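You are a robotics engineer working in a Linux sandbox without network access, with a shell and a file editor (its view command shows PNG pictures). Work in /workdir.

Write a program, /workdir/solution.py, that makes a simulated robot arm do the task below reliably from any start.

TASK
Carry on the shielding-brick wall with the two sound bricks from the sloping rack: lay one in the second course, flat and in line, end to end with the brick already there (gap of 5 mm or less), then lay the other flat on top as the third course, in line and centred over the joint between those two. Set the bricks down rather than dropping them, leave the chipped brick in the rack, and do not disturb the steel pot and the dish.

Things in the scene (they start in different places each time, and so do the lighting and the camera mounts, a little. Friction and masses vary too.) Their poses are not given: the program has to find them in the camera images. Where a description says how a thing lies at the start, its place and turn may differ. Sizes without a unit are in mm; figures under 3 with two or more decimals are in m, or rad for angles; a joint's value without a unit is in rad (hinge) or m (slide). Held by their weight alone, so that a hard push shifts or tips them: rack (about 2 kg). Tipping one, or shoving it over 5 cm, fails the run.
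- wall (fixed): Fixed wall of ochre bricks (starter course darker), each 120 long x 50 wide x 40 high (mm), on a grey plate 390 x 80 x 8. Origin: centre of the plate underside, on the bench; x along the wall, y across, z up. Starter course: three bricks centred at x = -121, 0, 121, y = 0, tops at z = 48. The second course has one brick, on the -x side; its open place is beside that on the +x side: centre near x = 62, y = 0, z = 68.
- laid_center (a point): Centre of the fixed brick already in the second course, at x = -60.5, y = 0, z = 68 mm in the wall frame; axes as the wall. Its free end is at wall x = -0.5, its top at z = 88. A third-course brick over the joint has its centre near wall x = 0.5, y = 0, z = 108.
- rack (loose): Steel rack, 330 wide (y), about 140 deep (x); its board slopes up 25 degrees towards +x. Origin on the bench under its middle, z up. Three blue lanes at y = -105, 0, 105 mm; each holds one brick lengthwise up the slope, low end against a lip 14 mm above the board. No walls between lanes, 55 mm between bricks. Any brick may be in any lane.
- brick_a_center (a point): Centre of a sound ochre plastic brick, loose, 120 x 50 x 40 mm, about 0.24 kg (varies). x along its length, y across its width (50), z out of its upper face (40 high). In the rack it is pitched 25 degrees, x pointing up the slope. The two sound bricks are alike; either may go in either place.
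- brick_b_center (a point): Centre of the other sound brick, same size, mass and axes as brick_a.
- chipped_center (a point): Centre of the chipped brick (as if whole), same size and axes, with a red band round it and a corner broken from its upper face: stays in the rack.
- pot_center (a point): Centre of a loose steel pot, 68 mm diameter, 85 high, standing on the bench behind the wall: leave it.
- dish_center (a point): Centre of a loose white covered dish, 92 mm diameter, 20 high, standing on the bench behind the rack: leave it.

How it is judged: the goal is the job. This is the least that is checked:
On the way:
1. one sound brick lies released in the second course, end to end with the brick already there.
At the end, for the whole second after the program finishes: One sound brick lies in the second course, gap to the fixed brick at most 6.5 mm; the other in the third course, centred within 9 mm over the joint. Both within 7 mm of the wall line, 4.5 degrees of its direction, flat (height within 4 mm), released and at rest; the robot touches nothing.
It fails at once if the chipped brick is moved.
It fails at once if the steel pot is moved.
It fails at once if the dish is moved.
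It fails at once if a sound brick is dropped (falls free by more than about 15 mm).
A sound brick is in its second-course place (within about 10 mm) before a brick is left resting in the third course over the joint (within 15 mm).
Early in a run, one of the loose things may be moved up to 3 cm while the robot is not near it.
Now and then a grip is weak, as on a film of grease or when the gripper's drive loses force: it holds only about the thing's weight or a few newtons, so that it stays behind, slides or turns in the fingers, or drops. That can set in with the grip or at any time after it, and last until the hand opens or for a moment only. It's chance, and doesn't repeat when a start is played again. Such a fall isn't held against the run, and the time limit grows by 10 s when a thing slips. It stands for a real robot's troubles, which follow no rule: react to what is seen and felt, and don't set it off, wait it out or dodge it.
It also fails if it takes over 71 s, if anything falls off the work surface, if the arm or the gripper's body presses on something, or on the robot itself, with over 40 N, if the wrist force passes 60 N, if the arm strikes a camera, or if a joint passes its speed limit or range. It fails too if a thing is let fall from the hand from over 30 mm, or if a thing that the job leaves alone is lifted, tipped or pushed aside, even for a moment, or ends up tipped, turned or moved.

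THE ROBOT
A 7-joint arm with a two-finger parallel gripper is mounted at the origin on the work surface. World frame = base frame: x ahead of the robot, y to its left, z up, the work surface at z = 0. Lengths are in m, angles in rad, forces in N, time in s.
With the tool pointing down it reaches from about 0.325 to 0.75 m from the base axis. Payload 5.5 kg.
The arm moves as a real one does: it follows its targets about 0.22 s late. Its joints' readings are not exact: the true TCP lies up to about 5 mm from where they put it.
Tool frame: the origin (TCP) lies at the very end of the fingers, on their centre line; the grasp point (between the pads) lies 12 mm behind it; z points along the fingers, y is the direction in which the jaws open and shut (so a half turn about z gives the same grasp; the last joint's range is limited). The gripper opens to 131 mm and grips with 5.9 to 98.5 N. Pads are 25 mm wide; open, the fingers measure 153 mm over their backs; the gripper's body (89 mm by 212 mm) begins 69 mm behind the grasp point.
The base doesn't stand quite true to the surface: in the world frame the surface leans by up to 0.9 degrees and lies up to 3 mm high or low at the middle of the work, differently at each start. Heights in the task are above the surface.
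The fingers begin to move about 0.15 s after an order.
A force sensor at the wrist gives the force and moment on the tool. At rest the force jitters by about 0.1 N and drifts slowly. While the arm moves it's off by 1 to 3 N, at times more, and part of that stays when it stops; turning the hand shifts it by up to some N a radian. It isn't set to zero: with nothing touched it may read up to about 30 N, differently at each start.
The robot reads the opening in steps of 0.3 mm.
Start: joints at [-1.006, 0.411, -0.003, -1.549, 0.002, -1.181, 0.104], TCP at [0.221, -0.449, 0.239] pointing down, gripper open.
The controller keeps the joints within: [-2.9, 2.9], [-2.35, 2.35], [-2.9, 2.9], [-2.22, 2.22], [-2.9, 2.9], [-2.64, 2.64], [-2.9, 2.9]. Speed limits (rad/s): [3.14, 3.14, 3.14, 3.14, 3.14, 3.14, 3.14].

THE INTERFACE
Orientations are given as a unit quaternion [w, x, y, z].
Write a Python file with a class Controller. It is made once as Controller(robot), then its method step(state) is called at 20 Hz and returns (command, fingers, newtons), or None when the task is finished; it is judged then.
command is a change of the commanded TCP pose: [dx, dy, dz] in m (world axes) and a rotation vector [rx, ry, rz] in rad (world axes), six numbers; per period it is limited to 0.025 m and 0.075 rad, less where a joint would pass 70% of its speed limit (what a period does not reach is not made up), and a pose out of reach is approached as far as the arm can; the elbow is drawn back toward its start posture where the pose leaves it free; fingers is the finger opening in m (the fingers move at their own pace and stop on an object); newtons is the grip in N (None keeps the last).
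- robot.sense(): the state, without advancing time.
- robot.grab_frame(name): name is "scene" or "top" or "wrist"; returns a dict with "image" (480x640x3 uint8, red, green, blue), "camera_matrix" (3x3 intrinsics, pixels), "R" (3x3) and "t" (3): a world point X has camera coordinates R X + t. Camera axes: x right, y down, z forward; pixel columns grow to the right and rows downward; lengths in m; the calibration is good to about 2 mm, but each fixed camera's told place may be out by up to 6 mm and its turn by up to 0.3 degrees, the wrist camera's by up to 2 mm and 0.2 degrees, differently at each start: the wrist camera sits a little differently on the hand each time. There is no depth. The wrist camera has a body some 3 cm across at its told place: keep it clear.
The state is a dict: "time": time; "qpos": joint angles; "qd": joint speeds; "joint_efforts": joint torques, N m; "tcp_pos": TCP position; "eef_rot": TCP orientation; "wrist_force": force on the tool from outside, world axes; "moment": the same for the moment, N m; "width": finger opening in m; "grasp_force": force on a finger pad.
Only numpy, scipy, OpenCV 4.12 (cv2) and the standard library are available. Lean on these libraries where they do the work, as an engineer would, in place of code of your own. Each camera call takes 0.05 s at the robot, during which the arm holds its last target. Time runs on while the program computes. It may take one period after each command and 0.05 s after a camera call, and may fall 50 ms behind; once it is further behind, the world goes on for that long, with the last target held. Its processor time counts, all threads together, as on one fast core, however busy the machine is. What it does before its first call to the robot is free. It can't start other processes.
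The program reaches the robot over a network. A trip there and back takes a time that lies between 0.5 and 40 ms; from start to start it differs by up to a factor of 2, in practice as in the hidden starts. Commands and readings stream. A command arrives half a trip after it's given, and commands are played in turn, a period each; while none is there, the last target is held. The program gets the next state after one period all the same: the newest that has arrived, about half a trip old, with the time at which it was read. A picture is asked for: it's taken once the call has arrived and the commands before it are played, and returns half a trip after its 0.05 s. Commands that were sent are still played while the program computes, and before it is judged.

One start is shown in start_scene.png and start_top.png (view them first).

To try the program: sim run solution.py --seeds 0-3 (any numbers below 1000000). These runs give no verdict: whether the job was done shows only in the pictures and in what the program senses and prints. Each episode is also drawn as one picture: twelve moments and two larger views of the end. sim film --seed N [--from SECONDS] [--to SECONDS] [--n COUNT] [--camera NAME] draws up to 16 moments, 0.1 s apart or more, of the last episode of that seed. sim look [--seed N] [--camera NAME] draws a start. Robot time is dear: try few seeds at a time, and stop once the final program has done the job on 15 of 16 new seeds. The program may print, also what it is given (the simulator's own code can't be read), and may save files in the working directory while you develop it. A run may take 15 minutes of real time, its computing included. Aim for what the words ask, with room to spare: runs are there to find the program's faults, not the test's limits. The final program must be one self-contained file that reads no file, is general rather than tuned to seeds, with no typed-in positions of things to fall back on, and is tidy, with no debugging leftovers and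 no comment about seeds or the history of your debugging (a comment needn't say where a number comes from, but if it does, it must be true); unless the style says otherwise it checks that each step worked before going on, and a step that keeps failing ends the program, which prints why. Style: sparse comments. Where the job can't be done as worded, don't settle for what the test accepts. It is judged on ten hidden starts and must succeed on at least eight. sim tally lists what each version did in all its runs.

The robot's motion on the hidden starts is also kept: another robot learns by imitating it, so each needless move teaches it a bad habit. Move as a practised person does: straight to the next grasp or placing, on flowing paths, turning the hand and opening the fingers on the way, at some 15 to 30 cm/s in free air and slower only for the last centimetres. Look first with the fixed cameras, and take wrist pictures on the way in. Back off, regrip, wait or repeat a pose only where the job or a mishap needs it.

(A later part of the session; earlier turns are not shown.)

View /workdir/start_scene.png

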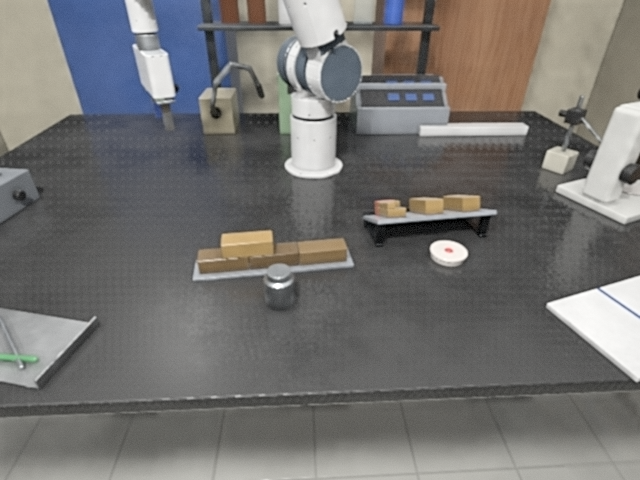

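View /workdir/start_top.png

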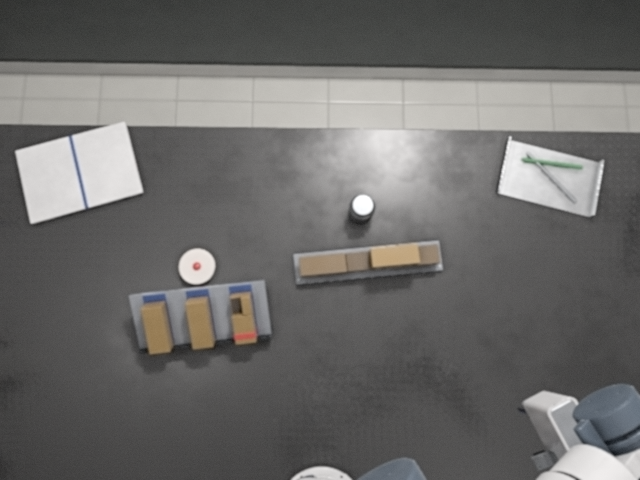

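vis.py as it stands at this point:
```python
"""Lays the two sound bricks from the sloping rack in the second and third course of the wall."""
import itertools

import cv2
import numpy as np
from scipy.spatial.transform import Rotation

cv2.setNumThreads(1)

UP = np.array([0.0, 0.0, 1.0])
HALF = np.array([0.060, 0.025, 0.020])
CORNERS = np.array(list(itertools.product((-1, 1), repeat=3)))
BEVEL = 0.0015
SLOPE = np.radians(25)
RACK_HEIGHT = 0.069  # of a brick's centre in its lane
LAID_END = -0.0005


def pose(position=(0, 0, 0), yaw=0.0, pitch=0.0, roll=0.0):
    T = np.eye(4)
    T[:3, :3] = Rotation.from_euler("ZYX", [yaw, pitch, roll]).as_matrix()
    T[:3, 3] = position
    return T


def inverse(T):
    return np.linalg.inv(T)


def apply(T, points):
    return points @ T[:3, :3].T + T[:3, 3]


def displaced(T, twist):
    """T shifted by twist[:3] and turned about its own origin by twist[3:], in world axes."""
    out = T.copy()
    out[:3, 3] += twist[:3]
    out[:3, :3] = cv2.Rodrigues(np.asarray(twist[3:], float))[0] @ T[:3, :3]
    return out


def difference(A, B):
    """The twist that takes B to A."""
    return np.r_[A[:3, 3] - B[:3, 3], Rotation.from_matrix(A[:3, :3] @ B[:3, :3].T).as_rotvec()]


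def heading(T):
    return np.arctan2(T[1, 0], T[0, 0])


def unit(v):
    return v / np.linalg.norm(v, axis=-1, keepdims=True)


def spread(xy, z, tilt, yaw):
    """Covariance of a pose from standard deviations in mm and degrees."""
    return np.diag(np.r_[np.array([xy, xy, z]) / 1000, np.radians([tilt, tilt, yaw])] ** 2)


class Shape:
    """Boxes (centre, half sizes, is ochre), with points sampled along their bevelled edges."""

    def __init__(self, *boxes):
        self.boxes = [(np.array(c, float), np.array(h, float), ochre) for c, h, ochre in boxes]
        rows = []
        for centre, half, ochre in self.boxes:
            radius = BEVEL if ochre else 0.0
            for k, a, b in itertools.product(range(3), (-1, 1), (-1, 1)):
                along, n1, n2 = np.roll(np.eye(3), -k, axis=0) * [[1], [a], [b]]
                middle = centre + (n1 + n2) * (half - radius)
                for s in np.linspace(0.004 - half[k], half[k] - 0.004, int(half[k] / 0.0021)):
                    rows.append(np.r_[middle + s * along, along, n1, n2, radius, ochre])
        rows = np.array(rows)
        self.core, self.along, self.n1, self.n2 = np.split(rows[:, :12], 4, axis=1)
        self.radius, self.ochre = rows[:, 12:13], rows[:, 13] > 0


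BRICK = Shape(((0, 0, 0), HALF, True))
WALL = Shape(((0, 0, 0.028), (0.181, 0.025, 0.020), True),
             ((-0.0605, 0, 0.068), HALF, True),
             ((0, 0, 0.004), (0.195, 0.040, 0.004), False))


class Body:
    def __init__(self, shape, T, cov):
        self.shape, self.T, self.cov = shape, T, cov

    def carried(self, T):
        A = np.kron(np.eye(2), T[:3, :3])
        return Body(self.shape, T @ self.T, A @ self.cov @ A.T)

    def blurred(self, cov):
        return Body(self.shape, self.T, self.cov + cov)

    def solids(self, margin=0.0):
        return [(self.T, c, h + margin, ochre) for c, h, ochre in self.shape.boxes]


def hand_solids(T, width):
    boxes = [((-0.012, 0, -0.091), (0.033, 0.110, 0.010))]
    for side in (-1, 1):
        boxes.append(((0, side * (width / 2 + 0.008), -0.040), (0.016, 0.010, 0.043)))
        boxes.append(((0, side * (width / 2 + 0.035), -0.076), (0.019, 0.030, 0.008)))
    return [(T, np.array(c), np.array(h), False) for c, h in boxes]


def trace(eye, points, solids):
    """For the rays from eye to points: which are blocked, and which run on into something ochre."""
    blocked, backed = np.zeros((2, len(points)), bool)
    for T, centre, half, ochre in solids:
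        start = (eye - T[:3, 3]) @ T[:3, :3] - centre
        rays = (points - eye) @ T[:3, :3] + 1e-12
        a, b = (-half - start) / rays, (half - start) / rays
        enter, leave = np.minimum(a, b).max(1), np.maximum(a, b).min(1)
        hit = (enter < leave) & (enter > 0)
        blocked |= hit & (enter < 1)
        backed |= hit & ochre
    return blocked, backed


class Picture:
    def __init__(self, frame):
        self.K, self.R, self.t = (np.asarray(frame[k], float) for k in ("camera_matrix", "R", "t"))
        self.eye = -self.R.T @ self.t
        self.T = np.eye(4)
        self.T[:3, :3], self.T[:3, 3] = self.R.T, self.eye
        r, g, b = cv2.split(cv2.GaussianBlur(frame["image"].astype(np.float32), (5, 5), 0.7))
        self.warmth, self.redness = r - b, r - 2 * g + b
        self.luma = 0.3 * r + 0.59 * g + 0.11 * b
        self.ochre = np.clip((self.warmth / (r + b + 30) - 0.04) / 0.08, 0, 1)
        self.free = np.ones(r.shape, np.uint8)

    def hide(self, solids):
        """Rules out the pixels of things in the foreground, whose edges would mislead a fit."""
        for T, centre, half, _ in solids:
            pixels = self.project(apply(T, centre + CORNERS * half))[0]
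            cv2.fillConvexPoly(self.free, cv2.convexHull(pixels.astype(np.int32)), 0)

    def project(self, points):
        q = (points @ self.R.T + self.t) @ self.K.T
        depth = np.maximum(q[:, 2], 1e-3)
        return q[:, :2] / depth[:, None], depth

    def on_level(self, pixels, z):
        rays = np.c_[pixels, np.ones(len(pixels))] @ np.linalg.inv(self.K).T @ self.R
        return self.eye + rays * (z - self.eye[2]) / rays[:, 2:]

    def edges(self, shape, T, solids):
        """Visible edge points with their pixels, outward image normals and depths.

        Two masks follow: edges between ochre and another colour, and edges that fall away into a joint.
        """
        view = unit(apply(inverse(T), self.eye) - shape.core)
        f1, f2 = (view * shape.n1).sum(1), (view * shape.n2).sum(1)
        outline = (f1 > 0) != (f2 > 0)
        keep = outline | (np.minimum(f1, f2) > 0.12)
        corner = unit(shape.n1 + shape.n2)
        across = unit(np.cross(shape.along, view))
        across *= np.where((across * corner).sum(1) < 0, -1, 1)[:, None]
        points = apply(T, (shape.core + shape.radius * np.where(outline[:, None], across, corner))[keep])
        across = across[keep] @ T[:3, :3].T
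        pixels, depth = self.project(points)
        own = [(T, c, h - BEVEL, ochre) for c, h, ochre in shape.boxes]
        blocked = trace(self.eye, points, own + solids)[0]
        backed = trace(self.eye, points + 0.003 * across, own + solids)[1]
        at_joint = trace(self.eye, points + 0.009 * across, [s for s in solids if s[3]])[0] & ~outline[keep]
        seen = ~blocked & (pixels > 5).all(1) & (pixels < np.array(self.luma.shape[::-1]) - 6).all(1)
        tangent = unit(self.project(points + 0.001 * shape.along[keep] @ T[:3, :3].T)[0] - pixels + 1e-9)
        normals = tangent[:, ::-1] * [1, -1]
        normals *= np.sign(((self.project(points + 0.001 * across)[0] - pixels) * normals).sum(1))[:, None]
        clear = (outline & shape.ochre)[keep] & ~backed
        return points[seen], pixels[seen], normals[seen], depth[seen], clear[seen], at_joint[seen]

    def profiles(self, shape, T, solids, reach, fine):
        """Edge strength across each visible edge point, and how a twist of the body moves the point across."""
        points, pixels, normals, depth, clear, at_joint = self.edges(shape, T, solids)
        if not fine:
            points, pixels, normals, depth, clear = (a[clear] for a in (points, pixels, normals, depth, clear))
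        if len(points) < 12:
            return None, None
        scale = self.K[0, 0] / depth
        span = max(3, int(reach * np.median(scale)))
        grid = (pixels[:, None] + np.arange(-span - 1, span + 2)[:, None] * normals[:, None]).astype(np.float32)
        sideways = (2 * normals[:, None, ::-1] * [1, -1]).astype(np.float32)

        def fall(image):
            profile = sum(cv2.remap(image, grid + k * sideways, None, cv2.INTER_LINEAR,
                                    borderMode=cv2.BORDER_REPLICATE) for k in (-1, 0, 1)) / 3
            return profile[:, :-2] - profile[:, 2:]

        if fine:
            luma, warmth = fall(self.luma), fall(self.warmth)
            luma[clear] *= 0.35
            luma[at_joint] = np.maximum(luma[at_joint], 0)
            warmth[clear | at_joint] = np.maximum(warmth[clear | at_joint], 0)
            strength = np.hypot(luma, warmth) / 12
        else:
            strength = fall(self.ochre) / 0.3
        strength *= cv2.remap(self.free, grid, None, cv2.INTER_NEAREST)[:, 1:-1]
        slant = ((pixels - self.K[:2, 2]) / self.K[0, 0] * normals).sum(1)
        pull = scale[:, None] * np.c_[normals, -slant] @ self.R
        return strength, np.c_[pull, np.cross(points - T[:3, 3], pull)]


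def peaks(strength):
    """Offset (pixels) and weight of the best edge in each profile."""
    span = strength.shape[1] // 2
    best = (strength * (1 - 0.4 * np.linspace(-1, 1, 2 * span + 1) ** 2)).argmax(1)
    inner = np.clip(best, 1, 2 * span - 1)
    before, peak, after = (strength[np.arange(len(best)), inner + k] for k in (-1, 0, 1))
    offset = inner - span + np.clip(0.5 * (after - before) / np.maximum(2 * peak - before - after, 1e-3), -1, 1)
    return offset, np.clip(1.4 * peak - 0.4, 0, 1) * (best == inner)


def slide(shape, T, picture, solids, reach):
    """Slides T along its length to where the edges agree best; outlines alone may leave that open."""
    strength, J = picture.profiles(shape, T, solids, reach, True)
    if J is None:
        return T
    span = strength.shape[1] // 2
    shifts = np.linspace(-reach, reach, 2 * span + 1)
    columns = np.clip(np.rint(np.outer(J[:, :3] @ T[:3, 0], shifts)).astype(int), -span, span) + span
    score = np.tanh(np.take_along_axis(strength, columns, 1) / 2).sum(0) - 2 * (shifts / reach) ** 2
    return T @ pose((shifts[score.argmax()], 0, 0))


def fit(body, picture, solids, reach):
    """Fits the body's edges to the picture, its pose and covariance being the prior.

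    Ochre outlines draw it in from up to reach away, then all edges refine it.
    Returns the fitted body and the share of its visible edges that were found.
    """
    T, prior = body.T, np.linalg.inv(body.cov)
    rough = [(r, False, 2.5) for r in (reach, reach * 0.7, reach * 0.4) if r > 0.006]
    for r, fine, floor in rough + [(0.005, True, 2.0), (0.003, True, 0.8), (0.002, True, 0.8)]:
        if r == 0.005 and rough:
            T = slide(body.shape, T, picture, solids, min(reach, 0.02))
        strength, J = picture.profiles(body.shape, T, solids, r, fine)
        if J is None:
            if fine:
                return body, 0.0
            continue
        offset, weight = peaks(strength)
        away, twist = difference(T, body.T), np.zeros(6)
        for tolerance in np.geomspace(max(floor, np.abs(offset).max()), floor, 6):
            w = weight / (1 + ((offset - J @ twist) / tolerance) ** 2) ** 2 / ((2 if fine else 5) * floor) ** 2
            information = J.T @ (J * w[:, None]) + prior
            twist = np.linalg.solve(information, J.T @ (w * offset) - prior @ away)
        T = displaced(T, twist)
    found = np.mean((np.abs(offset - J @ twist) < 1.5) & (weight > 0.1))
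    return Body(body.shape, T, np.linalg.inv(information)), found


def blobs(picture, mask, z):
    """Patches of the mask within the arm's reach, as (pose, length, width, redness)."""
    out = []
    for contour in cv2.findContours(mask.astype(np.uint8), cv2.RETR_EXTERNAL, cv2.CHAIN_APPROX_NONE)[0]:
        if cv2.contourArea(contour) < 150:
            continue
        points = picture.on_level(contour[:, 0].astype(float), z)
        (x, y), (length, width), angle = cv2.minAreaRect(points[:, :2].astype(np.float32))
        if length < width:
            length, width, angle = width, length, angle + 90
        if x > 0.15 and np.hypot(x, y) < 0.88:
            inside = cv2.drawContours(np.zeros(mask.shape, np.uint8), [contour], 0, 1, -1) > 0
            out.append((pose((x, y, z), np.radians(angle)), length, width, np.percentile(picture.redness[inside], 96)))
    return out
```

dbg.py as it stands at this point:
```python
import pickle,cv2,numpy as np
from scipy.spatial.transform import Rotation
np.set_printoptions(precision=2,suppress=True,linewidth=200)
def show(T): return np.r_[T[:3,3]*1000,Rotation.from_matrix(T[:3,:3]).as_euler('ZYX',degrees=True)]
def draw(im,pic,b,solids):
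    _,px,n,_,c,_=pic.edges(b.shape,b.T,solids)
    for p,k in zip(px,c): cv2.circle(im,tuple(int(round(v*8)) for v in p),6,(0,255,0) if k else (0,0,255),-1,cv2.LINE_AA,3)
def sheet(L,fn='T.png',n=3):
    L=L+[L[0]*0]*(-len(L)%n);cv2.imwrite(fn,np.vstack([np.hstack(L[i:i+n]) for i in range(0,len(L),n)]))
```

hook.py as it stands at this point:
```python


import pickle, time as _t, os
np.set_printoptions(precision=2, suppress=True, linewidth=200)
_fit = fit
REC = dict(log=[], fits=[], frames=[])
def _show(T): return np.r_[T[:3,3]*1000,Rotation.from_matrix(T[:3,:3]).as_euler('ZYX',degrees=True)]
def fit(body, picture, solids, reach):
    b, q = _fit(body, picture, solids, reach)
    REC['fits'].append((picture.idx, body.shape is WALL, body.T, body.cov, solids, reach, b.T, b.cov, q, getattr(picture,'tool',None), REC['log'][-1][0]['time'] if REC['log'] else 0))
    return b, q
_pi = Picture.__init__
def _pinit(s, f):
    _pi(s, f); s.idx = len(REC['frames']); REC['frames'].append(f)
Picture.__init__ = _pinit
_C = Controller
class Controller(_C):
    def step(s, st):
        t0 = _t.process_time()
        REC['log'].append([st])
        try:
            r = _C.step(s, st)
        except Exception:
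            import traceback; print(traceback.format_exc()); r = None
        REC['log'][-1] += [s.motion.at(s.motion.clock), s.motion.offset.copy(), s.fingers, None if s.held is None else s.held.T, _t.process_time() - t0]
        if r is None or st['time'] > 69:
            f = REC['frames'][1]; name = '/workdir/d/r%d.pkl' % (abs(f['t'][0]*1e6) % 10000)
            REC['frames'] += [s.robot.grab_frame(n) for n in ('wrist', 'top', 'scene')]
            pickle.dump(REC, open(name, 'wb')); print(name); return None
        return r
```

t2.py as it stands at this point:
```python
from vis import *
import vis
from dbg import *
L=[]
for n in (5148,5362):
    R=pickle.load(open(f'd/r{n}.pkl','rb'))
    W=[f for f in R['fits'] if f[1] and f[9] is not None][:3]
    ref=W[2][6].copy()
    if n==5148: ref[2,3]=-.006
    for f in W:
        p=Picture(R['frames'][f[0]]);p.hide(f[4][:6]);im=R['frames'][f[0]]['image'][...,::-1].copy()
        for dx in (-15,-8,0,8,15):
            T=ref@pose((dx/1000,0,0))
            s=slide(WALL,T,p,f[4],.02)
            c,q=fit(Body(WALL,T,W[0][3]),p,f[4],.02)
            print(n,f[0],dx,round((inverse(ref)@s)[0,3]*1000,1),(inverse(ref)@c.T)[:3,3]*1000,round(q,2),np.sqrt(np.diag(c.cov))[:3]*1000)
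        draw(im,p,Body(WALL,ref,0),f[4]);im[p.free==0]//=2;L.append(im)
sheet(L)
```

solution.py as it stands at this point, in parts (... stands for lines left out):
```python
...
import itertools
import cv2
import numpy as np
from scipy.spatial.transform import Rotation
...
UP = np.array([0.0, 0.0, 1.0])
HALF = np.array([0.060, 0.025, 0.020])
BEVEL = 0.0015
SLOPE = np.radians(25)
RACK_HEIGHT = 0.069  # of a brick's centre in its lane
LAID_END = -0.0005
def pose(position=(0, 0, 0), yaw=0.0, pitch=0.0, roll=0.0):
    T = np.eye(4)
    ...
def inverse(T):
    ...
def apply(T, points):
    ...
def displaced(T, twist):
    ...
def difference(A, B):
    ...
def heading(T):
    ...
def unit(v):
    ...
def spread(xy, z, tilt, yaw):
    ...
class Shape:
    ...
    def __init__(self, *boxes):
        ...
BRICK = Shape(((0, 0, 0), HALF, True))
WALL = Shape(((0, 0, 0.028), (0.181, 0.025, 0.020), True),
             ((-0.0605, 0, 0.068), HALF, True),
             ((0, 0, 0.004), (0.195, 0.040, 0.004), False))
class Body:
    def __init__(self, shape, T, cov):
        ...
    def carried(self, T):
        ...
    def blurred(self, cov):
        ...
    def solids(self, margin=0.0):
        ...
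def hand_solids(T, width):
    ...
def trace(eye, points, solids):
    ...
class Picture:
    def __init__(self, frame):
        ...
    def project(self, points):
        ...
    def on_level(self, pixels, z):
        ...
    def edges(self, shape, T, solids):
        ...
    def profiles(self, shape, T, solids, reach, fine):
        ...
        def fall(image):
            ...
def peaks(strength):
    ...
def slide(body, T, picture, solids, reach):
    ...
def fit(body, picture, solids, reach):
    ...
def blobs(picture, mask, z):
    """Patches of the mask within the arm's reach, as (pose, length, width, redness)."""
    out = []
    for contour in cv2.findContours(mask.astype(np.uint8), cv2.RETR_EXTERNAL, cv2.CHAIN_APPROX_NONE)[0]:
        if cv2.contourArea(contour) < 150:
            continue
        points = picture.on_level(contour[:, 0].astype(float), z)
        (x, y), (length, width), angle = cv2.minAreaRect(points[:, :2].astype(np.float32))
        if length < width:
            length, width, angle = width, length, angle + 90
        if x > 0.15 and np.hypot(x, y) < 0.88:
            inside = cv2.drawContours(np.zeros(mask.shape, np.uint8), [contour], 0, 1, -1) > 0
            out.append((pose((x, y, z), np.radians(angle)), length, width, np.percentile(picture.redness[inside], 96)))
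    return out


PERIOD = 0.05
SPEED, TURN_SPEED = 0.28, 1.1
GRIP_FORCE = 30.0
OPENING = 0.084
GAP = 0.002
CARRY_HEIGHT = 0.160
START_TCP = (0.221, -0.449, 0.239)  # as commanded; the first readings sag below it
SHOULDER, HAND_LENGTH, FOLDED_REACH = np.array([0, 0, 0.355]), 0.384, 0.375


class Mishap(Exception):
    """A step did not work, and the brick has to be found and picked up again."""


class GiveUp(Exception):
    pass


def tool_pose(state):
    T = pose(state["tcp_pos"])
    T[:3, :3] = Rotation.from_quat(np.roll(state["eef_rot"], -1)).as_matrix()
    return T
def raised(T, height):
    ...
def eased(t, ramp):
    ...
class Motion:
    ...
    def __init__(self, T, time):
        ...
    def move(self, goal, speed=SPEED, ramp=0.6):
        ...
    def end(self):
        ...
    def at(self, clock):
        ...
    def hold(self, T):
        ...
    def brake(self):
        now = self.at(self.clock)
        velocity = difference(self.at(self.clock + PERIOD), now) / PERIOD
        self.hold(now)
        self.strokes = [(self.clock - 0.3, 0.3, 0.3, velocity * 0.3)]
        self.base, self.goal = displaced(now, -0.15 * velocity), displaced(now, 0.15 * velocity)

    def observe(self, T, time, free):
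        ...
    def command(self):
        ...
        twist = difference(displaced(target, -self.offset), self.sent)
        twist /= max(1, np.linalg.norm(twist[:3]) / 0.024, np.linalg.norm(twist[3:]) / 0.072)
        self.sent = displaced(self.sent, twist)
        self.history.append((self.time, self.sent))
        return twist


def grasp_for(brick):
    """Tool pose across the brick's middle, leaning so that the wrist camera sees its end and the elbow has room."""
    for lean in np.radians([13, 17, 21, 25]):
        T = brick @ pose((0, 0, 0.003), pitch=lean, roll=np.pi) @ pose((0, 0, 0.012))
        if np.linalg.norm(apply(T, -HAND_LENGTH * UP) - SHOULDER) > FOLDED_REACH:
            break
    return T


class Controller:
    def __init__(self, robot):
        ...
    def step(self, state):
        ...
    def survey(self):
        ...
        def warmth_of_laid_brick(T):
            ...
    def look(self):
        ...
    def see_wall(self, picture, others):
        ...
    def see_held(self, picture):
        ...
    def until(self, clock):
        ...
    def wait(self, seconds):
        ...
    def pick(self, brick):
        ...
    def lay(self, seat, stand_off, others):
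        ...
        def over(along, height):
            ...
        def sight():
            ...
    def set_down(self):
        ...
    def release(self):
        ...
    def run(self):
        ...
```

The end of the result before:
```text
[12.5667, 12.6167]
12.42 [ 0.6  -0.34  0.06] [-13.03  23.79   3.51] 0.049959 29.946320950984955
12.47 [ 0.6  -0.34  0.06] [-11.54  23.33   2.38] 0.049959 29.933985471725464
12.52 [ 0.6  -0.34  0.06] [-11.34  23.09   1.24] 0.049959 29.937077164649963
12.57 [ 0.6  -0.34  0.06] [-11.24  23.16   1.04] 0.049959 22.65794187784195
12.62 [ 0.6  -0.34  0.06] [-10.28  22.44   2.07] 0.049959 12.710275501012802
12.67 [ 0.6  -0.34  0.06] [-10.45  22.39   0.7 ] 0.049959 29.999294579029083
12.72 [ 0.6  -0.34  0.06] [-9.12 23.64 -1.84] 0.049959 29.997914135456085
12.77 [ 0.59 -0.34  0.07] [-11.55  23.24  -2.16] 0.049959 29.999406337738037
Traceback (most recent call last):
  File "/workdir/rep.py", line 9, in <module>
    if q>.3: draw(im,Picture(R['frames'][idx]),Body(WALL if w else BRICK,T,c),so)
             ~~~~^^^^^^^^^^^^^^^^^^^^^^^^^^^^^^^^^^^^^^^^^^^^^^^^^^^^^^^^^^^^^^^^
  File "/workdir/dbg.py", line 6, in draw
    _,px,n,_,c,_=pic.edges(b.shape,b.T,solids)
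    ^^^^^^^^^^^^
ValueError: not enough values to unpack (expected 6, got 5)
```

```bash
cd /workdir; python3 - <<'E'
s=open('vis.py').read()
a=s.index("    def edges(");b=s.index("def peaks(")
s=s[:a]+'''    def edges(self, shape, T, solids):
        """Edge points that face the camera, their outward directions, and two masks.

        clear: the edge parts ochre from another colour. dark: something darker lies beyond it.
        """
        view = unit(apply(inverse(T), self.eye) - shape.core)
        f1, f2 = (view * shape.n1).sum(1), (view * shape.n2).sum(1)
        outline = (f1 > 0) != (f2 > 0)
        keep = outline | (np.minimum(f1, f2) > 0.12)
        corner = unit(shape.n1 + shape.n2)
        across = unit(np.cross(shape.along, view))
        across *= np.where((across * corner).sum(1) < 0, -1, 1)[:, None]
        points = apply(T, (shape.core + shape.radius * np.where(outline[:, None], across, corner))[keep])
        across, along, outline = across[keep] @ T[:3, :3].T, shape.along[keep] @ T[:3, :3].T, outline[keep]
        own = [(T, c, h - BEVEL, ochre) for c, h, ochre in shape.boxes]
        seen = ~trace(self.eye, points, own + solids)[0]
        over_own = trace(self.eye, points + 0.003 * across, own)[1]
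        over_other = trace(self.eye, points + 0.003 * across, solids)[1]
        at_joint = trace(self.eye, points + 0.009 * across, solids)[0]
        clear = outline & shape.ochre[keep] & ~over_own & ~over_other
        dark = np.where(outline, over_own, at_joint)
        return [a[seen] for a in (points, along, across, clear, dark)]

    def profiles(self, shape, T, solids, reach, fine, in_view=True):
        """Edge strength across each edge point, and how a twist of the body moves the point across."""
        edges = self.edges(shape, T, solids)
        pixels, depth = self.project(edges[0])
        use = (edges[3] | fine) & (depth > 0.05)
        if in_view:
            use &= cv2.remap(self.free, pixels[None].astype(np.float32), None, cv2.INTER_NEAREST)[0] > 0
        if use.sum() < 12:
            return None, None
        points, along, across, clear, dark, pixels, depth = (a[use] for a in (*edges, pixels, depth))
        tangents = unit(self.project(points + 0.001 * along)[0] - pixels + 1e-9)
        normals = tangents[:, ::-1] * [1, -1]
        normals *= np.sign(((self.project(points + 0.001 * across)[0] - pixels) * normals).sum(1))[:, None]
        scale = self.K[0, 0] / depth
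        span = max(3, int(reach * np.median(scale)))
        grid = (pixels[:, None] + np.arange(-span - 1, span + 2)[:, None] * normals[:, None]).astype(np.float32)
        sideways = (2 * tangents[:, None]).astype(np.float32)

        def fall(image):
            profile = sum(cv2.remap(image, grid + k * sideways, None, cv2.INTER_LINEAR,
                                    borderMode=cv2.BORDER_REPLICATE) for k in (-1, 0, 1)) / 3
            return profile[:, :-2] - profile[:, 2:]

        if fine:
            luma, warmth = fall(self.luma), fall(self.warmth)
            luma[clear] *= 0.35
            luma[dark] = np.maximum(luma[dark], 0)
            warmth[clear | dark] = np.maximum(warmth[clear | dark], 0)
            strength = np.hypot(luma, warmth) / 12
        else:
            strength = fall(self.ochre) / 0.3
        strength *= cv2.remap(self.free, grid, None, cv2.INTER_NEAREST)[:, 1:-1]
        slant = ((pixels - self.K[:2, 2]) / self.K[0, 0] * normals).sum(1)
        pull = scale[:, None] * np.c_[normals, -slant] @ self.R
        return strength, np.c_[pull, np.cross(points - T[:3, 3], pull)]


'''+s[b:]
a=s.index("def slide(");b=s.index("def fit(")
s=s[:a]+'''def slide(shape, T, picture, solids, reach):
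    """Slides T along its length to where its end edges agree best; outlines alone may leave that open."""
    strength, J = picture.profiles(shape, T, solids, reach, fine=True, in_view=False)
    if J is None:
        return T
    rate = J[:, :3] @ T[:3, 0]
    ends = np.abs(rate) > 0.5 * np.linalg.norm(J[:, :3], axis=1)
    span = strength.shape[1] // 2
    shifts = np.linspace(-reach, reach, 2 * span + 1)
    columns = np.clip(np.rint(np.outer(rate[ends], shifts)).astype(int), -span, span) + span
    score = np.tanh(np.take_along_axis(strength[ends], columns, 1) / 3).sum(0) - 2 * (shifts / reach) ** 2
    return T @ pose((shifts[score.argmax()], 0, 0))


'''+s[b:]
s=s.replace('''        if r == 0.005 and rough:
            T = slide(body.shape, T, picture, solids, min(reach, 0.02))
''','''        if rough and r in (rough[-1][0], 0.005):
            T = slide(body.shape, T, picture, solids, min(reach, 0.03))
''')
s=s.replace('''        self.free = np.ones(r.shape, np.uint8)
''','''        self.free = np.zeros(r.shape, np.uint8)
        self.free[3:-3, 3:-3] = 1
''')
s=s.replace('''        edges = self.edges(shape, T, solids)
''','''        edges = self.edges(shape, T, solids)
        if not len(edges[0]):
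            return None, None
''')
s=s.replace('''    def blurred(self, cov):''','''    def doubt(self, direction):
        return np.sqrt(direction @ self.cov[:3, :3] @ direction)

    def blurred(self, cov):''')
open('vis.py','w').write(s)
s=open('dbg.py').read()
s=s.replace("_,px,n,_,c,_=pic.edges(b.shape,b.T,solids)","P,_,_,c,_=pic.edges(b.shape,b.T,solids);px=pic.project(P)[0];ok=(abs(px)<2000).all(1);px,c=px[ok],c[ok]")
open('dbg.py','w').write(s)
E
cat > bench.py <<'E'
from vis import *
from dbg import *
import glob,time
rng=np.random.default_rng(0)
for fn in sorted(glob.glob('d/r*.pkl')):
    if '1937' in fn or 'r230' in fn: continue
    R=pickle.load(open(fn,'rb'))
    W=[f for f in R['fits'] if f[1] and f[9] is not None][:3]
    P=[Picture(R['frames'][f[0]]) for f in W]
    for f,p in zip(W,P): p.hide(f[4][:6])
    T0=W[0][2];ref=W[2][6].copy()
    if '5148' in fn: ref[2,3]=-.006
    if '5362' in fn: ref=ref@pose((-.015,0,0))
    out=[];t0=time.process_time()
    for k in range(14):
        T=displaced(ref,np.r_[rng.uniform(-.018,.018,2),rng.uniform(-.007,.007),rng.normal(0,.006,3)]) if k else T0
        b=Body(WALL,T,W[0][3]);row=[]
        for f,p in zip(W,P):
            c,q=fit(b.blurred(spread(8,1.5,.1,.15)),p,[],.03)
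            if q>.55:b=c
            row+=[*(difference(b.T,ref)[:3]@ref[:3,:3]*1000),q,c.doubt(ref[:3,0])*1000]
        out.append(row)
    out=np.array(out);print(fn,(time.process_time()-t0)/42,'\n     med',np.median(out,0),'\n     dev',np.abs(out-np.median(out,0)).max(0))
    B=[f for f in R['fits'] if not f[1] and f[5]==.045]
    for f in B:
        p=Picture(R['frames'][f[0]]);p.hide(f[4][:5]);o=[]
        for k in range(12):
            T=displaced(f[6],np.r_[rng.uniform(-.03,.03,2),rng.uniform(-.005,.005),0,0,rng.normal(0,.06)])
            c,q=fit(Body(BRICK,T,f[3]),p,[],.045);o.append([np.linalg.norm(difference(c.T,f[6])[:3])*1000,q])
        o=np.array(o);print('     brick err',np.sort(o[:,0])[[6,-2,-1]],'q',o[o[:,0].argsort(),1][[6,-2,-1]])
    f=[f for f in R['fits'] if not f[1] and f[5]==.006][0];p=Picture(R['frames'][f[0]]);p.hide(f[4][:5]);o=[]
    for dx in(-5,-2,0,2):
        c,q=fit(Body(BRICK,f[2]@pose((dx/1000,0,0)),f[3]),p,b.solids(),.01);o.append([(inverse(b.T)@c.T)[0,3]*1000-59.5,q])
    print('     gap prior',round((inverse(b.T)@f[2])[0,3]*1000-59.5,2),np.ravel(o))
E
OPENBLAS_NUM_THREADS=1 python3 bench.py
```

```text
d/r1578.pkl 0.02150471945238095 
     med [-3.08  0.24 -0.62  0.72 10.64 -0.08  0.24 -0.63  1.    0.81 -0.14 -0.    0.04  0.99  0.79] 
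     dev [18.68  0.36  2.65  0.04  0.01  1.07  0.2   0.69  0.03  0.01  1.09  0.08  0.26  0.01  0.02]
     brick err [0.38 0.98 1.04] q [0.99 0.95 0.95]
     brick err [3.39 6.89 7.07] q [0.9  0.4  0.43]
     brick err [0.76 1.4  1.7 ] q [0.96 0.96 0.96]
     gap prior 2.13 [2.62 0.94 2.63 0.88 2.57 0.87 2.51 0.88]
d/r4171.pkl 0.021602440452380953 
     med [ 1.02  0.05 -1.01  0.68 10.64  0.12  0.25 -1.02  0.88  0.82 -0.14  0.01  0.07  0.97  0.78] 
     dev [17.47  0.12  8.24  0.13  0.    2.52  0.15  5.42  0.27  0.1   1.56  0.26  0.84  0.03  0.08]
     brick err [0.17 0.22 0.24] q [0.95 0.95 0.95]
     brick err [3.29 5.64 5.85] q [0.96 0.48 0.48]
     gap prior 2.2 [ 2.53  0.87  1.24  0.72 -1.22  0.8  -1.29  0.8 ]
d/r4303.pkl 0.021770568142857143 
     med [ 2.63  0.41  0.    0.78  1.62  0.06  0.16 -0.43  0.93  0.86  0.1  -0.   -0.14  1.    0.79] 
     dev [23.23  0.38  1.29  0.08  9.03  1.01  0.14  0.52  0.06  0.02  0.95  0.06  0.14  0.03  0.02]
     brick err [1.52 2.36 2.44] q [0.97 0.97 0.96]
     brick err [5.27 6.95 7.17] q [0.79 0.79 0.79]
     brick err [0.75 1.5  1.63] q [0.99 0.99 0.99]
     gap prior 1.67 [1.84 0.93 1.66 0.93 1.51 0.94 1.36 0.94]
d/r5148.pkl 0.020256032285714272 
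     med [ 3.3  -0.32 -1.95  0.74  0.65  2.98 -0.75 -1.24  0.77  0.78  2.43 -0.68 -0.99  0.95  0.74] 
     dev [0.82 2.5  9.97 0.02 0.16 2.07 1.05 9.88 0.06 0.16 2.66 0.62 8.95 0.1  0.21]
     brick err [0.57 0.78 0.78] q [1. 1. 1.]
     brick err [1.36 1.76 1.81] q [1. 1. 1.]
     gap prior 0.33 [0.32 0.98 0.24 0.98 0.16 0.98 0.09 0.98]
d/r5362.pkl 0.021202618619047625 
     med [-0.76  0.94 -0.85  0.84 10.65 -0.35  0.4  -1.25  0.79  0.8  -0.61 -0.11 -0.36  0.96  0.79] 
     dev [17.39 14.95  4.47  0.52  0.    0.54  0.12  1.46  0.04  0.07  0.63  0.13  0.69  0.06  0.07]
     brick err [0.22 0.47 0.48] q [0.98 1.   1.  ]
     brick err [0.41 1.46 1.52] q [0.9  0.91 0.91]
     gap prior 17.22 [17.82  0.9  17.75  0.89 17.76  0.93 10.42  0.61]
d/r9500.pkl 0.018418628285714295 
     med [ 1.3   0.46 -1.17  0.92  0.51  1.3   0.14 -0.91  0.86  0.76  0.48 -0.01 -0.26  0.94  0.74] 
     dev [0.53 0.25 3.98 0.06 0.03 0.88 0.14 2.54 0.06 0.04 0.83 0.09 1.75 0.21 0.03]
     brick err [1.37 2.4  3.23] q [0.96 0.96 0.96]
     brick err [ 1.24 18.44 18.65] q [1.   0.67 0.72]
     gap prior 1.75 [1.17 1.   1.   1.   0.91 0.96 0.81 0.94]
```

```bash
cd /workdir; sed -i 's/rough = \[(r, False, 2.5)/rough = [(r, False, 5.0)/; s|weight / (1 + ((offset - J @ twist) / tolerance) \*\* 2) \*\* 2 / ((2 if fine else 5) \* floor) \*\* 2|weight / (1 + ((offset - J @ twist) / tolerance) ** 2) ** 2 / (2 * floor) ** 2|' vis.py; sed -i 's/spread(8,1.5,.1,.15)/spread(8,3,.1,.15)/' bench.py;  OPENBLAS_NUM_THREADS=1 python3 bench.py | grep -v gap
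```

```text
d/r1578.pkl 0.019199654523809524 
     med [-3.07  0.24 -0.98  0.71 10.64 -0.09  0.25 -0.68  1.    0.83 -0.16 -0.    0.1   0.99  0.8 ] 
     dev [18.68  0.37  2.44  0.02  0.    1.14  0.25  0.4   0.02  0.01  1.12  0.08  0.18  0.01  0.01]
     brick err [0.28 0.84 0.96] q [0.94 0.95 0.95]
     brick err [1.16 2.07 2.15] q [0.68 0.85 0.85]
     brick err [0.77 1.4  1.71] q [0.96 0.96 0.96]
d/r4171.pkl 0.01939018861904762 
     med [ 0.97  0.04 -1.55  0.66 10.64  0.28  0.25 -1.25  0.89  0.85 -0.1   0.    0.16  0.97  0.79] 
     dev [17.02  0.14  2.08  0.1   0.    1.15  0.16  0.99  0.03  0.01  1.11  0.07  0.36  0.03  0.01]
     brick err [0.17 0.23 0.24] q [0.95 0.95 0.95]
     brick err [2.78 3.46 3.47] q [0.95 0.96 0.96]
d/r4303.pkl 0.019964739571428573 
     med [ 5.13  0.41  0.1   0.78  1.74  0.07  0.17 -0.53  0.93  0.86  0.21  0.   -0.12  1.    0.8 ] 
     dev [25.59  0.3   0.83  0.09  8.37  1.06  0.12  0.3   0.06  0.02  0.96  0.05  0.14  0.03  0.01]
     brick err [1.49 2.35 2.45] q [0.96 0.97 0.96]
     brick err [5.26 6.91 7.14] q [0.79 0.79 0.79]
     brick err [0.74 1.48 1.62] q [0.99 0.99 0.99]
d/r5148.pkl 0.019663298761904768 
     med [ 3.19 -0.33 -1.83  0.75  0.65  2.98 -0.76 -1.1   0.77  0.78  2.44 -0.69 -1.05  0.96  0.73] 
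     dev [ 0.93  2.34 10.16  0.03  0.16  1.52  0.99 10.21  0.06  0.17  1.03  0.22  0.92  0.03  0.06]
     brick err [0.57 0.78 0.79] q [1. 1. 1.]
     brick err [1.39 1.76 1.82] q [1. 1. 1.]
d/r5362.pkl 0.02082169657142857 
     med [-0.82  0.95 -0.9   0.86 10.65 -0.39  0.4  -1.05  0.78  0.83 -0.72 -0.11 -0.04  0.96  0.8 ] 
     dev [17.37  0.45  0.78  0.04  0.    0.6   0.04  1.19  0.03  0.01  0.53  0.05  0.57  0.01  0.01]
     brick err [0.23 0.46 0.5 ] q [0.99 1.   1.  ]
     brick err [0.36 1.46 1.51] q [0.9  0.91 0.91]
d/r9500.pkl 0.02065639602380953 
     med [ 1.31  0.48 -1.14  0.92  0.51  1.3   0.14 -0.86  0.86  0.76  0.48 -0.01 -0.13  0.95  0.74] 
     dev [0.55 0.25 3.57 0.08 0.03 0.84 0.12 1.78 0.03 0.04 0.81 0.09 1.14 0.03 0.04]
     brick err [1.36 2.41 3.05] q [0.96 0.96 0.96]
     brick err [ 0.87 18.65 18.77] q [1.   0.74 0.74]
```

```bash
cd /workdir; python3 - <<'E'
s=open('ctl.py').read()
head=s[:s.index("def grasp_for(")]
head=head.replace("SHOULDER, HAND_LENGTH, FOLDED_REACH = np.array([0, 0, 0.355]), 0.384, 0.375",
"SHOULDER, HAND_LENGTH, WRIST_REACH = np.array([0, 0, 0.355]), 0.384, (0.375, 0.770)\nATTEMPTS = 4")
head=head.replace('"""A step did not work, and the brick has to be found and picked up again."""','"""A step did not work and has to be tried again."""')
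head=head.replace('''class GiveUp(Exception):
    pass''','''class GiveUp(Exception):
    """The job cannot be finished."""''')
head=head.replace('''        self.hold(now)
        self.strokes = [(self.clock - 0.3, 0.3, 0.3, velocity * 0.3)]
''','''        self.strokes = [(self.clock - 0.3, 0.3, 0.3, 0.3 * velocity)]
''')
head=head.replace('''        if free:
''','''        if free:
''')
body='''def facing_out(T):
    """The same brick, with its x axis at the end that the last joint can turn the camera to."""
    return T if -2.0 < heading(T) < np.pi - 2.0 else T @ pose(yaw=np.pi)


def grip_on(T):
    """Tool pose in the brick's frame, leaning so that the camera sees the brick's end and the arm has room."""
    for lean in np.radians([13, 17, 21, 25, 0, -12]):
        grip = pose((0, 0, 0.003), pitch=lean, roll=np.pi) @ pose((0, 0, 0.012))
        if WRIST_REACH[0] < np.linalg.norm(apply(T @ grip, -HAND_LENGTH * UP) - SHOULDER) < WRIST_REACH[1]:
            return grip
    if T[2, 0] > SLOPE / 2:
        return pose((0, 0, 0.003), pitch=SLOPE + 0.1, roll=np.pi) @ pose((0, 0, 0.012))
    raise GiveUp("the brick is out of reach")


def hover(T):
    return raised(T, max(0.09, 0.145 - T[2, 3]))


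def apart(A, B):
    return np.linalg.norm(A[:2, 3] - B[:2, 3])


class Controller:
    def __init__(self, robot):
        self.robot = robot
        self.state = robot.sense()
        self.tool = tool_pose(self.state)
        self.home = pose(START_TCP, heading(self.tool), roll=np.pi)
        self.motion = Motion(self.home, self.state["time"])
        self.fingers, self.in_air = self.state["width"], True
        self.idle_force = np.array(self.state["wrist_force"])
        self.held, self.last_seen, self.laid = None, None, []
        self.job = self.run()

    def step(self, state):
        self.state, self.tool = state, tool_pose(state)
        self.motion.observe(self.tool, state["time"], self.in_air)
        self.force = state["wrist_force"] - self.idle_force
        if self.in_air:
            self.idle_force += 0.1 * np.clip(self.force, -3, 3)
        try:
            next(self.job)
        except StopIteration:
            return None
        except GiveUp as reason:
            print("Stopped:", reason)
            return None
        return self.motion.command(), self.fingers, GRIP_FORCE

    def run(self):
        self.mount = inverse(self.tool) @ Picture(self.robot.grab_frame("wrist")).T
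        self.survey()
        first = yield from self.place(np.array([LAID_END + GAP + HALF[0], 0, 0.068]))
        joint = (LAID_END + (inverse(self.wall.T) @ first.T)[0, 3] - HALF[0]) / 2
        self.laid.append(first)
        yield from self.place(np.array([joint, 0, 0.108]))
        while self.motion.strokes:
            yield
        print("Both bricks are laid.")

    def place(self, seat):
        """Takes the next sound brick to its seat (wall frame), trying again after a mishap."""
        brick, lost = self.sound.pop(0), False
        for _ in range(ATTEMPTS):
            try:
                if lost:
                    brick = yield from self.find(brick)
                if self.held is None:
                    brick = yield from self.pick(brick, careful=lost)
                    yield from self.lift()
                brick, trouble = yield from self.lay(brick, seat)
                if not trouble:
                    return brick
                lost = False
            except Mishap as mishap:
                trouble = str(mishap)
                yield from self.back_off()
                lost = self.held is None
            print(f"At {self.state['time']:.1f} s: {trouble}")
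        raise GiveUp(f"no success in {ATTEMPTS} tries; last, {trouble}")

    # Seeing

    def survey(self):
        """Finds the wall and the bricks in the rack with the top camera."""
        self.first_view = top = Picture(self.robot.grab_frame("top"))
        patches = blobs(top, top.warmth > 20, RACK_HEIGHT)
        walls = [T for T, length, width, _ in patches if 0.33 < length < 0.42 and width < 0.1]
        bricks = sorted((p for p in patches if 0.09 < p[1] < 0.16 and 0.035 < p[2] < 0.085), key=lambda p: p[3])
        if len(walls) != 1 or len(bricks) != 3 or bricks[2][3] < bricks[1][3] + 10:
            raise GiveUp("the top camera does not show a wall, two sound bricks and a chipped one")

        def warmth_of_laid_brick(T):
            pixels = top.project(apply(T, np.linspace((-0.1, 0, 0.088), (-0.02, 0, 0.088), 20)))[0].astype(int)
            return top.warmth[pixels[:, 1], pixels[:, 0]].mean()

        T = max((raised(walls[0], -RACK_HEIGHT) @ pose(yaw=a) for a in (0, np.pi)), key=warmth_of_laid_brick)
        self.wall = fit(Body(WALL, T, spread(10, 1, 0.2, 3)), top, [], 0.015)[0].blurred(spread(7, 4, 0.5, 0.4))
        centres = np.array([p[0][:3, 3] for p in bricks])
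        row = np.linalg.svd(centres - centres.mean(0))[2][0]
        self.rack = pose(centres.mean(0), np.arctan(-row[0] / row[1]), -SLOPE)
        *sound, self.chipped = (Body(BRICK, pose(c, heading(self.rack), -SLOPE), spread(5, 1, 0.2, 1)) for c in centres)
        self.sound = sorted(sound, key=lambda b: apart(b.T, self.wall.T))

    def masonry(self):
        return [solid for body in [self.wall] + self.laid for solid in body.solids()]

    def look(self):
        picture = Picture(self.robot.grab_frame("wrist"))
        self.motion.paused = PERIOD
        picture.tool = picture.T @ inverse(self.mount)
        picture.hide(hand_solids(picture.tool, self.state["width"]))
        return picture

    def see_held(self, picture):
        """Measures how the brick sits in the fingers, where it can only slide or turn between the pads."""
        def attempt(drop, turn, slack, swing, reach):
            T = displaced(self.held.T, [0, 0, drop, 0, turn, 0])
            cov = self.held.cov + np.diag([slack, 0.0002, slack, 0.001, swing, 0.001]) ** 2
            return fit(Body(BRICK, T, cov).carried(picture.tool), picture, self.masonry(), reach)

        brick, found = attempt(0, 0, 0.001, 0.008, 0.005)
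        for k, (turn, drop) in enumerate(itertools.product((0, -0.3, 0.3, -0.6, 0.6), (0.004, 0.018))):
            if found > (0.55 if k else 0.75):
                break
            if k:
                yield from self.wait(PERIOD)
            other, better = attempt(drop, turn, 0.01, 0.2, 0.02)
            if better > max(found + 0.08, 0.55):
                brick, found = other, better
        if found < 0.45:
            raise Mishap("the brick is not seen in the fingers")
        self.held = brick.carried(inverse(picture.tool))

    def sight(self):
        """Measures the held brick and the wall in one picture. Tells whether the place along the wall is certain."""
        picture = self.look()
        yield from self.see_held(picture)
        picture.hide(self.held.carried(picture.tool).solids(0.002))
        if self.laid:
            wall, found = fit(self.wall.blurred(spread(1, 1, 0.1, 0.1)), picture, self.laid[0].solids(), 0.005)
        else:
            wall, found = fit(self.wall.blurred(spread(8, 3, 0.1, 0.15)), picture, [], 0.03)
        if found > 0.55:
            self.wall = wall
        return bool(self.laid) or found > 0.55 and wall.doubt(wall.T[:3, 0]) < 0.0013

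    def resting(self, T):
        """The pose in which a brick above or near T would lie on the wall, the rack or the bench."""
        yaw = heading(facing_out(T))
        x, y, _ = apply(inverse(self.wall.T), T[:3, 3])
        if abs(x) < 0.19 and abs(y) < 0.035:
            return pose((*T[:2, 3], 0.108 if -0.125 < x < 0.125 * len(self.laid) else 0.068), yaw)
        x, y, _ = apply(inverse(self.rack), np.r_[T[:2, 3], RACK_HEIGHT])
        if -0.06 < x < 0.09 and abs(y) < 0.17:
            return self.rack @ pose((x / np.cos(SLOPE) ** 2, y, 0), yaw - heading(self.rack))
        return pose((*T[:2, 3], HALF[2]), yaw)

    def recognise(self, picture, guesses):
        """The stray brick that fits the picture best, or None."""
        best, best_found = None, 0.72
        for T in guesses:
            for _ in range(2):
                brick, found = fit(Body(BRICK, T, spread(20, 15, 10, 12)), picture, self.masonry(), 0.04)
                T = brick.T
                yield
            known = [self.chipped.T, self.wall.T @ pose((-0.0605, 0, 0.068))] + [b.T for b in self.sound + self.laid]
            other = any(np.linalg.norm(T[:3, 3] - K[:3, 3]) < 0.03 for K in known)
            if found > best_found and not other and np.trace(brick.cov[:3, :3]) < 0.005 ** 2:
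                best, best_found = T, found
            if best_found > 0.9:
                break
        return best

    def find(self, brick):
        """Finds a brick that was lost: first below the hand, else with the top camera."""
        guesses = [brick.T] + ([] if self.last_seen is None else [self.resting(self.last_seen)])
        T = yield from self.recognise(self.look(), guesses)
        if T is None:
            yield from self.until(self.motion.move(self.home) + 0.2)
            top = Picture(self.robot.grab_frame("top"))
            changed = ((top.warmth > 20) & (top.warmth > self.first_view.warmth + 18)).astype(np.uint8)
            for laid in self.laid:
                top.hide(laid.solids(0.006))
            changed = cv2.morphologyEx(changed * top.free, cv2.MORPH_OPEN, np.ones((5, 5), np.uint8))
            patches = sorted(blobs(top, changed, 0.05), key=lambda p: -p[1] * p[2])
            for spot in [self.resting(p[0]) for p in patches[:2]] + [brick.T]:
                view = raised(spot @ grip_on(spot), max(0.12, 0.16 - spot[2, 3]))
                yield from self.until(self.motion.move(view) + 0.1)
                lies = [(0, 0), (0, np.pi / 2), (0.4, 0), (-0.4, 0)]
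                T = yield from self.recognise(self.look(), [spot @ pose(pitch=p, roll=r) for p, r in lies])
                if T is not None:
                    break
            else:
                raise GiveUp("the lost brick cannot be found")
        if T[2, 2] < 0.7:
            raise GiveUp("the brick lies on its side or end, and this program cannot turn it over")
        return Body(BRICK, facing_out(T), spread(2, 2, 2, 1))

    # Moving

    def until(self, clock):
        """Lets the motion run, watching for a lost brick or a knock."""
        while self.motion.clock < clock - 1e-6:
            yield
            if self.held is not None:
                self.last_seen = self.tool @ self.held.T
                if self.state["width"] < 0.036:
                    raise Mishap("the brick slipped out of the fingers")
            if self.in_air and np.linalg.norm(self.force) > 14:
                self.motion.hold(raised(self.tool, 0.005))
                raise Mishap("the hand met something")

    def wait(self, seconds):
        yield from self.until(self.motion.clock + seconds)

    def back_off(self):
        """Stops and rises clear, letting go unless a brick is in the air between the fingers."""
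        self.motion.brake()
        self.in_air = False
        if self.held is None or self.state["width"] < 0.036:
            self.held = None
            yield from self.open_fingers()
        end = self.motion.move(raised(self.motion.goal, max(0, 0.17 - self.motion.goal[2, 3])), ramp=0.4)
        while self.motion.clock < end + 0.15:
            yield
        if self.state["width"] < 0.036:
            self.held = None
            yield from self.open_fingers()
        self.in_air = True

    def open_fingers(self):
        self.fingers = OPENING
        for _ in range(30):
            yield
            if self.state["width"] > 0.058:
                return
        raise GiveUp("the fingers do not open")

    def pick(self, brick, careful):
        """Goes to the brick, correcting with two wrist pictures on the way in, and grips it across its middle."""
        motion, grip, expected = self.motion, grip_on(brick.T), brick.T
        self.fingers, self.last_seen = OPENING, None
        yield from self.until(motion.move(hover(brick.T @ grip)) - 0.2)
        doubt = brick.cov + spread(15, 4, 1, 4)
        for _ in range(4):
            seen, found = fit(Body(BRICK, brick.T, doubt), self.look(), self.masonry(), 0.045)
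            settled = found > 0.75 and apart(seen.T, brick.T) < 0.018
            if found > 0.55:
                brick = seen
                motion.move(hover(brick.T @ grip), ramp=0.3)
            if settled:
                break
            yield from self.wait(0.45)
        else:
            raise Mishap("the brick is not where it was expected")
        if apart(brick.T, self.chipped.T) < 0.045:
            raise GiveUp("the brick in view may be the chipped one")
        down = motion.move(brick.T @ grip, 0.05 if careful else SPEED, ramp=0.55)
        yield from self.wait(0.5)
        seen, found = fit(brick.blurred(spread(6, 2, 0.3, 1)), self.look(), self.masonry(), 0.02)
        if found > 0.7:
            brick = seen
            motion.move(brick.T @ grip, ramp=0.25)
        if not careful and self.sound and apart(expected, self.rack) < 0.15:
            for other in self.sound + [self.chipped]:
                other.T = pose(brick.T[:3, 3] - expected[:3, 3]) @ other.T
        yield from self.until(down)
        self.fingers, self.in_air = 0.0, False
        for _ in range(20):
            yield
            if self.state["grasp_force"] > GRIP_FORCE / 2:
                break
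        if abs(self.state["width"] - 2 * HALF[1]) > 0.005 or self.state["grasp_force"] < GRIP_FORCE / 2:
            raise Mishap("the fingers have no firm grip on the brick")
        T = inverse(self.tool) @ brick.T
        T = pose((T[0, 3], 0, T[2, 3]), pitch=np.arctan2(-T[2, 0], T[0, 0]), roll=np.pi)
        self.held = Body(BRICK, T, np.diag([0.002, 0.002, 0.002, 0.005, 0.015, 0.005]) ** 2)
        return brick

    def lift(self):
        height = CARRY_HEIGHT - (self.tool @ self.held.T)[2, 3]
        yield from self.until(self.motion.move(raised(self.motion.goal, height), ramp=0.4) - 0.45)
        self.in_air = True

    def lay(self, origin, seat):
        """Carries the held brick to its seat. Returns the brick as released and what is wrong with it, if anything."""
        motion = self.motion

        def over(along, height):
            return self.wall.T @ pose(seat + (along, 0, height), np.pi) @ inverse(self.held.T)

        # In the second course the brick keeps back from its neighbour until it has seen that brick's end.
        stand_off = 0.0 if self.laid else 0.012
        arrival = motion.move(over(stand_off, CARRY_HEIGHT - seat[2]))
        yield from self.wait(0.3)
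        gripped = self.held.T
        yield from self.see_held(self.look())
        slip = difference(self.held.T, gripped)
        if slip[2] > 0.006 or abs(slip[4]) > 0.15 or self.state["grasp_force"] < GRIP_FORCE / 4:
            return (yield from self.put_back(origin)), "the brick was slipping, so it was put back for a new grip"
        yield from self.until(arrival - 0.3)
        yield from self.sight()
        if not self.laid:
            yield from self.until(motion.move(over(stand_off, 0.054), ramp=0.4) - 0.4)
            while not (yield from self.sight()):
                stand_off += 0.012
                if stand_off > 0.05:
                    raise Mishap("the end of the laid brick is not seen")
                yield from self.until(motion.move(over(stand_off, 0.054), ramp=0.25) + 0.1)
            motion.move(over(0.006, 0.054), ramp=0.2)
            stand_off = 0.006
        yield from self.until(motion.move(over(stand_off, 0.013), ramp=0.4))
        yield from self.sight()
        yield from self.set_down(over(0, 0))
        felt = self.held.carried(self.tool)
        yield from self.release()
        seen, found = fit(felt.blurred(spread(2, 2, 1, 1)), self.look(), self.masonry(), 0.01)
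        if found < 0.55:
            raise Mishap("the brick is not seen where it was set down")
        return self.inspect(felt, seen, seat)

    def inspect(self, felt, seen, seat):
        """Judges the seating by where the hand left the brick and by where it is then seen."""
        target = self.wall.T @ pose(seat, np.pi)
        errors = [difference(inverse(target) @ brick.T, np.eye(4)) for brick in (felt, seen)]
        along, across, height, *_ = np.abs(errors).max(0)
        too_far = along > 0.006 if self.laid else GAP - min(e[0] for e in errors) > 0.005
        if too_far or across > 0.0045 or height > 0.008 or np.abs(errors[1][3:]).max() > np.radians(3):
            return seen, "the brick is not seated well"
        return felt, None

    def put_back(self, origin):
        self.motion.brake()
        spot = origin.T @ pose((0.003, 0, 0))
        yield from self.until(self.motion.move(raised(spot, 0.06) @ inverse(self.held.T), ramp=0.3) - 0.2)
        yield from self.see_held(self.look())
        yield from self.until(self.motion.move(raised(spot, 0.015) @ inverse(self.held.T), ramp=0.35))
        yield from self.see_held(self.look())
        yield from self.set_down(spot @ inverse(self.held.T))
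        yield from self.release()
        return origin

    def set_down(self, T):
        """Lowers the tool to about T, by feel for the last millimetres."""
        motion = self.motion
        yield from self.until(motion.move(raised(T, 0.003), ramp=0.2) - 0.1)
        self.in_air = False
        end = motion.move(raised(T, -0.014), speed=0.011, ramp=0.1)
        while self.force[2] < 4:
            if motion.clock > end + 0.3:
                raise Mishap("the brick found no support")
            yield from self.wait(PERIOD)
        motion.hold(raised(motion.at(motion.clock), 0.003))

    def release(self):
        self.held = None
        yield from self.open_fingers()
        self.motion.move(raised(self.motion.goal, 0.085), ramp=0.45)
        yield from self.wait(0.45)
        self.in_air = True
'''
open('ctl.py','w').write(head+body)
s=open('hook.py').read()
s=s.replace("    def step(s, st):",'''    def inspect(s, felt, seen, seat):
        for b in (felt, seen): print('   ', _show(inverse(s.wall.T @ pose(seat, np.pi)) @ b.T), end='')
        print(); REC.setdefault('insp', []).append(len(REC['frames']) - 1)
        return _C.inspect(s, felt, seen, seat)
    def step(s, st):''')
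s=s.replace("print(name);","print(name, 'min pad', round(min([l[0]['grasp_force'] for l in REC['log'] if l[4] is not None]+[99]),1), 'q4', round(min(l[0]['qpos'][3] for l in REC['log']),2), 'cpu', round(max(l[5] for l in REC['log'][1:]),3), 'pics', len(REC['frames'])-3);")
open('hook.py','w').write(s)
E
cat > joints.py <<'E'
import sys
from dbg import *
L=[]
for n in sys.argv[1:]:
    R=pickle.load(open(f'd/r{n}.pkl','rb'));I=R.get('insp',[])
    a=R['frames'][I[0] if I else -3]['image'][:300,250:570,::-1].copy();cv2.putText(a,n,(5,20),0,.6,(0,0,255),2)
    sc=R['frames'][-1];from solution import Picture
    W=[f for f in R['fits'] if f[1]][-1][6];u,v=Picture(sc).project(W[None,:3,3]+[0,0,.06])[0][0].astype(int)
    b=cv2.resize(sc['image'][v-75:v+75,u-100:u+100,::-1],None,fx=2,fy=2,interpolation=cv2.INTER_CUBIC)
    L.append(np.hstack([a,b,cv2.resize(R['frames'][-3]['image'][:375,240:540,::-1],(240,300))]))
sheet(L,n=2)
E
cat vis.py ctl.py > solution.py; cat solution.py hook.py > dev.py; mkdir -p d/old; mv d/r*.pkl d/old; sim run dev.py --seeds 2,3,8,9,10,11
```

```text
seed 2: ran (20.36 s)
  peaks (forces smoothed over 0.04 s; joint_speed as a share of its limit): {'wrist_N': 12.84, 'joint_speed': 0.34}
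  printed:
        [ 0.6   0.58  2.79  0.02 -0.14  0.13]    [-0.2   0.83  1.69  0.08  0.08 -0.03]
        [ 0.58 -0.22  3.25  0.   -0.1  -0.04]    [-0.13  0.32  1.68 -0.25  0.01 -0.12]
    Both bricks are laid.
    /workdir/d/r5362.pkl min pad 29.9 q4 -1.66 cpu 0.056 pics 15
seed 3: ran (19.64 s)
  peaks (forces smoothed over 0.04 s; joint_speed as a share of its limit): {'wrist_N': 28.5, 'joint_speed': 0.24}
  printed:
        [ 0.74 -0.12  0.26  0.   -0.06 -0.03]    [ 1.17 -0.15 -0.49 -0.05  0.02 -0.11]
        [ 0.69 -0.54  0.04 -0.07 -0.   -0.11]    [ 0.52 -0.69 -0.76 -0.07  0.12 -0.22]
    Both bricks are laid.
    /workdir/d/r5148.pkl min pad 30.0 q4 -2.13 cpu 0.045 pics 15
seed 8: ran (19.35 s)
  peaks (forces smoothed over 0.04 s; joint_speed as a share of its limit): {'wrist_N': 11.46, 'joint_speed': 0.29}
  printed:
        [-0.09 -0.39  3.76 -0.05 -0.11 -0.03]    [ 1.04 -0.27  1.64  0.15  0.12  0.08]
        [ 0.23 -0.1   1.85  0.03 -0.05 -0.02]    [ 0.03 -0.18  0.93 -0.04  0.22 -0.33]
    Both bricks are laid.
    /workdir/d/r2346.pkl min pad 16.2 q4 -1.79 cpu 0.046 pics 15
seed 9: ran (19.63 s)
  peaks (forces smoothed over 0.04 s; joint_speed as a share of its limit): {'wrist_N': 13.74, 'joint_speed': 0.2}
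  printed:
        [ 0.01 -0.29  2.2  -0.05 -0.06 -0.02]    [-0.53 -0.27  1.75  0.17 -0.45 -0.09]
        [ 0.   -0.36  1.77 -0.05 -0.   -0.06]    [ 0.14 -0.37  1.54  0.27 -0.93  0.01]
    Both bricks are laid.
    /workdir/d/r8197.pkl min pad 29.9 q4 -1.84 cpu 0.056 pics 15
seed 10: ran (19.13 s)
  peaks (forces smoothed over 0.04 s; joint_speed as a share of its limit): {'wrist_N': 15.4, 'joint_speed': 0.49}
  printed:
        [-0.3  -0.21  2.64 -0.03  0.04 -0.02]    [-0.08  0.12  1.56  0.01  0.37 -0.22]
        [-0.03 -0.93  3.06 -0.04  0.   -0.14]    [-0.51 -0.8   1.34  0.41  0.43  0.11]
    Both bricks are laid.
    /workdir/d/r3620.pkl min pad 30.0 q4 -2.03 cpu 0.046 pics 15
seed 11: ran (18.58 s)
  peaks (forces smoothed over 0.04 s; joint_speed as a share of its limit): {'wrist_N': 17.12, 'joint_speed': 0.47}
  printed:
        [ 0.71  0.48  2.01  0.09 -0.15  0.13]    [ 2.03  0.64  1.92  0.21 -0.33  0.17]
        [ 0.49  0.06  0.04 -0.03 -0.06 -0.  ]    [ 0.71  0.69  0.49 -0.22  0.19  0.21]
    Both bricks are laid.
    /workdir/d/r9847.pkl min pad 29.8 q4 -1.92 cpu 0.048 pics 15
seed 2 drawn, picture: /workdir/pics/film_24_2.png
seed 3 drawn, picture: /workdir/pics/film_24_3.png
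seed 8 drawn, picture: /workdir/pics/film_24_8.png
seed 9 drawn, picture: /workdir/pics/film_24_9.png
seed 10 drawn, picture: /workdir/pics/film_24_10.png
seed 11 drawn, picture: /workdir/pics/film_24_11.png
6 run
```

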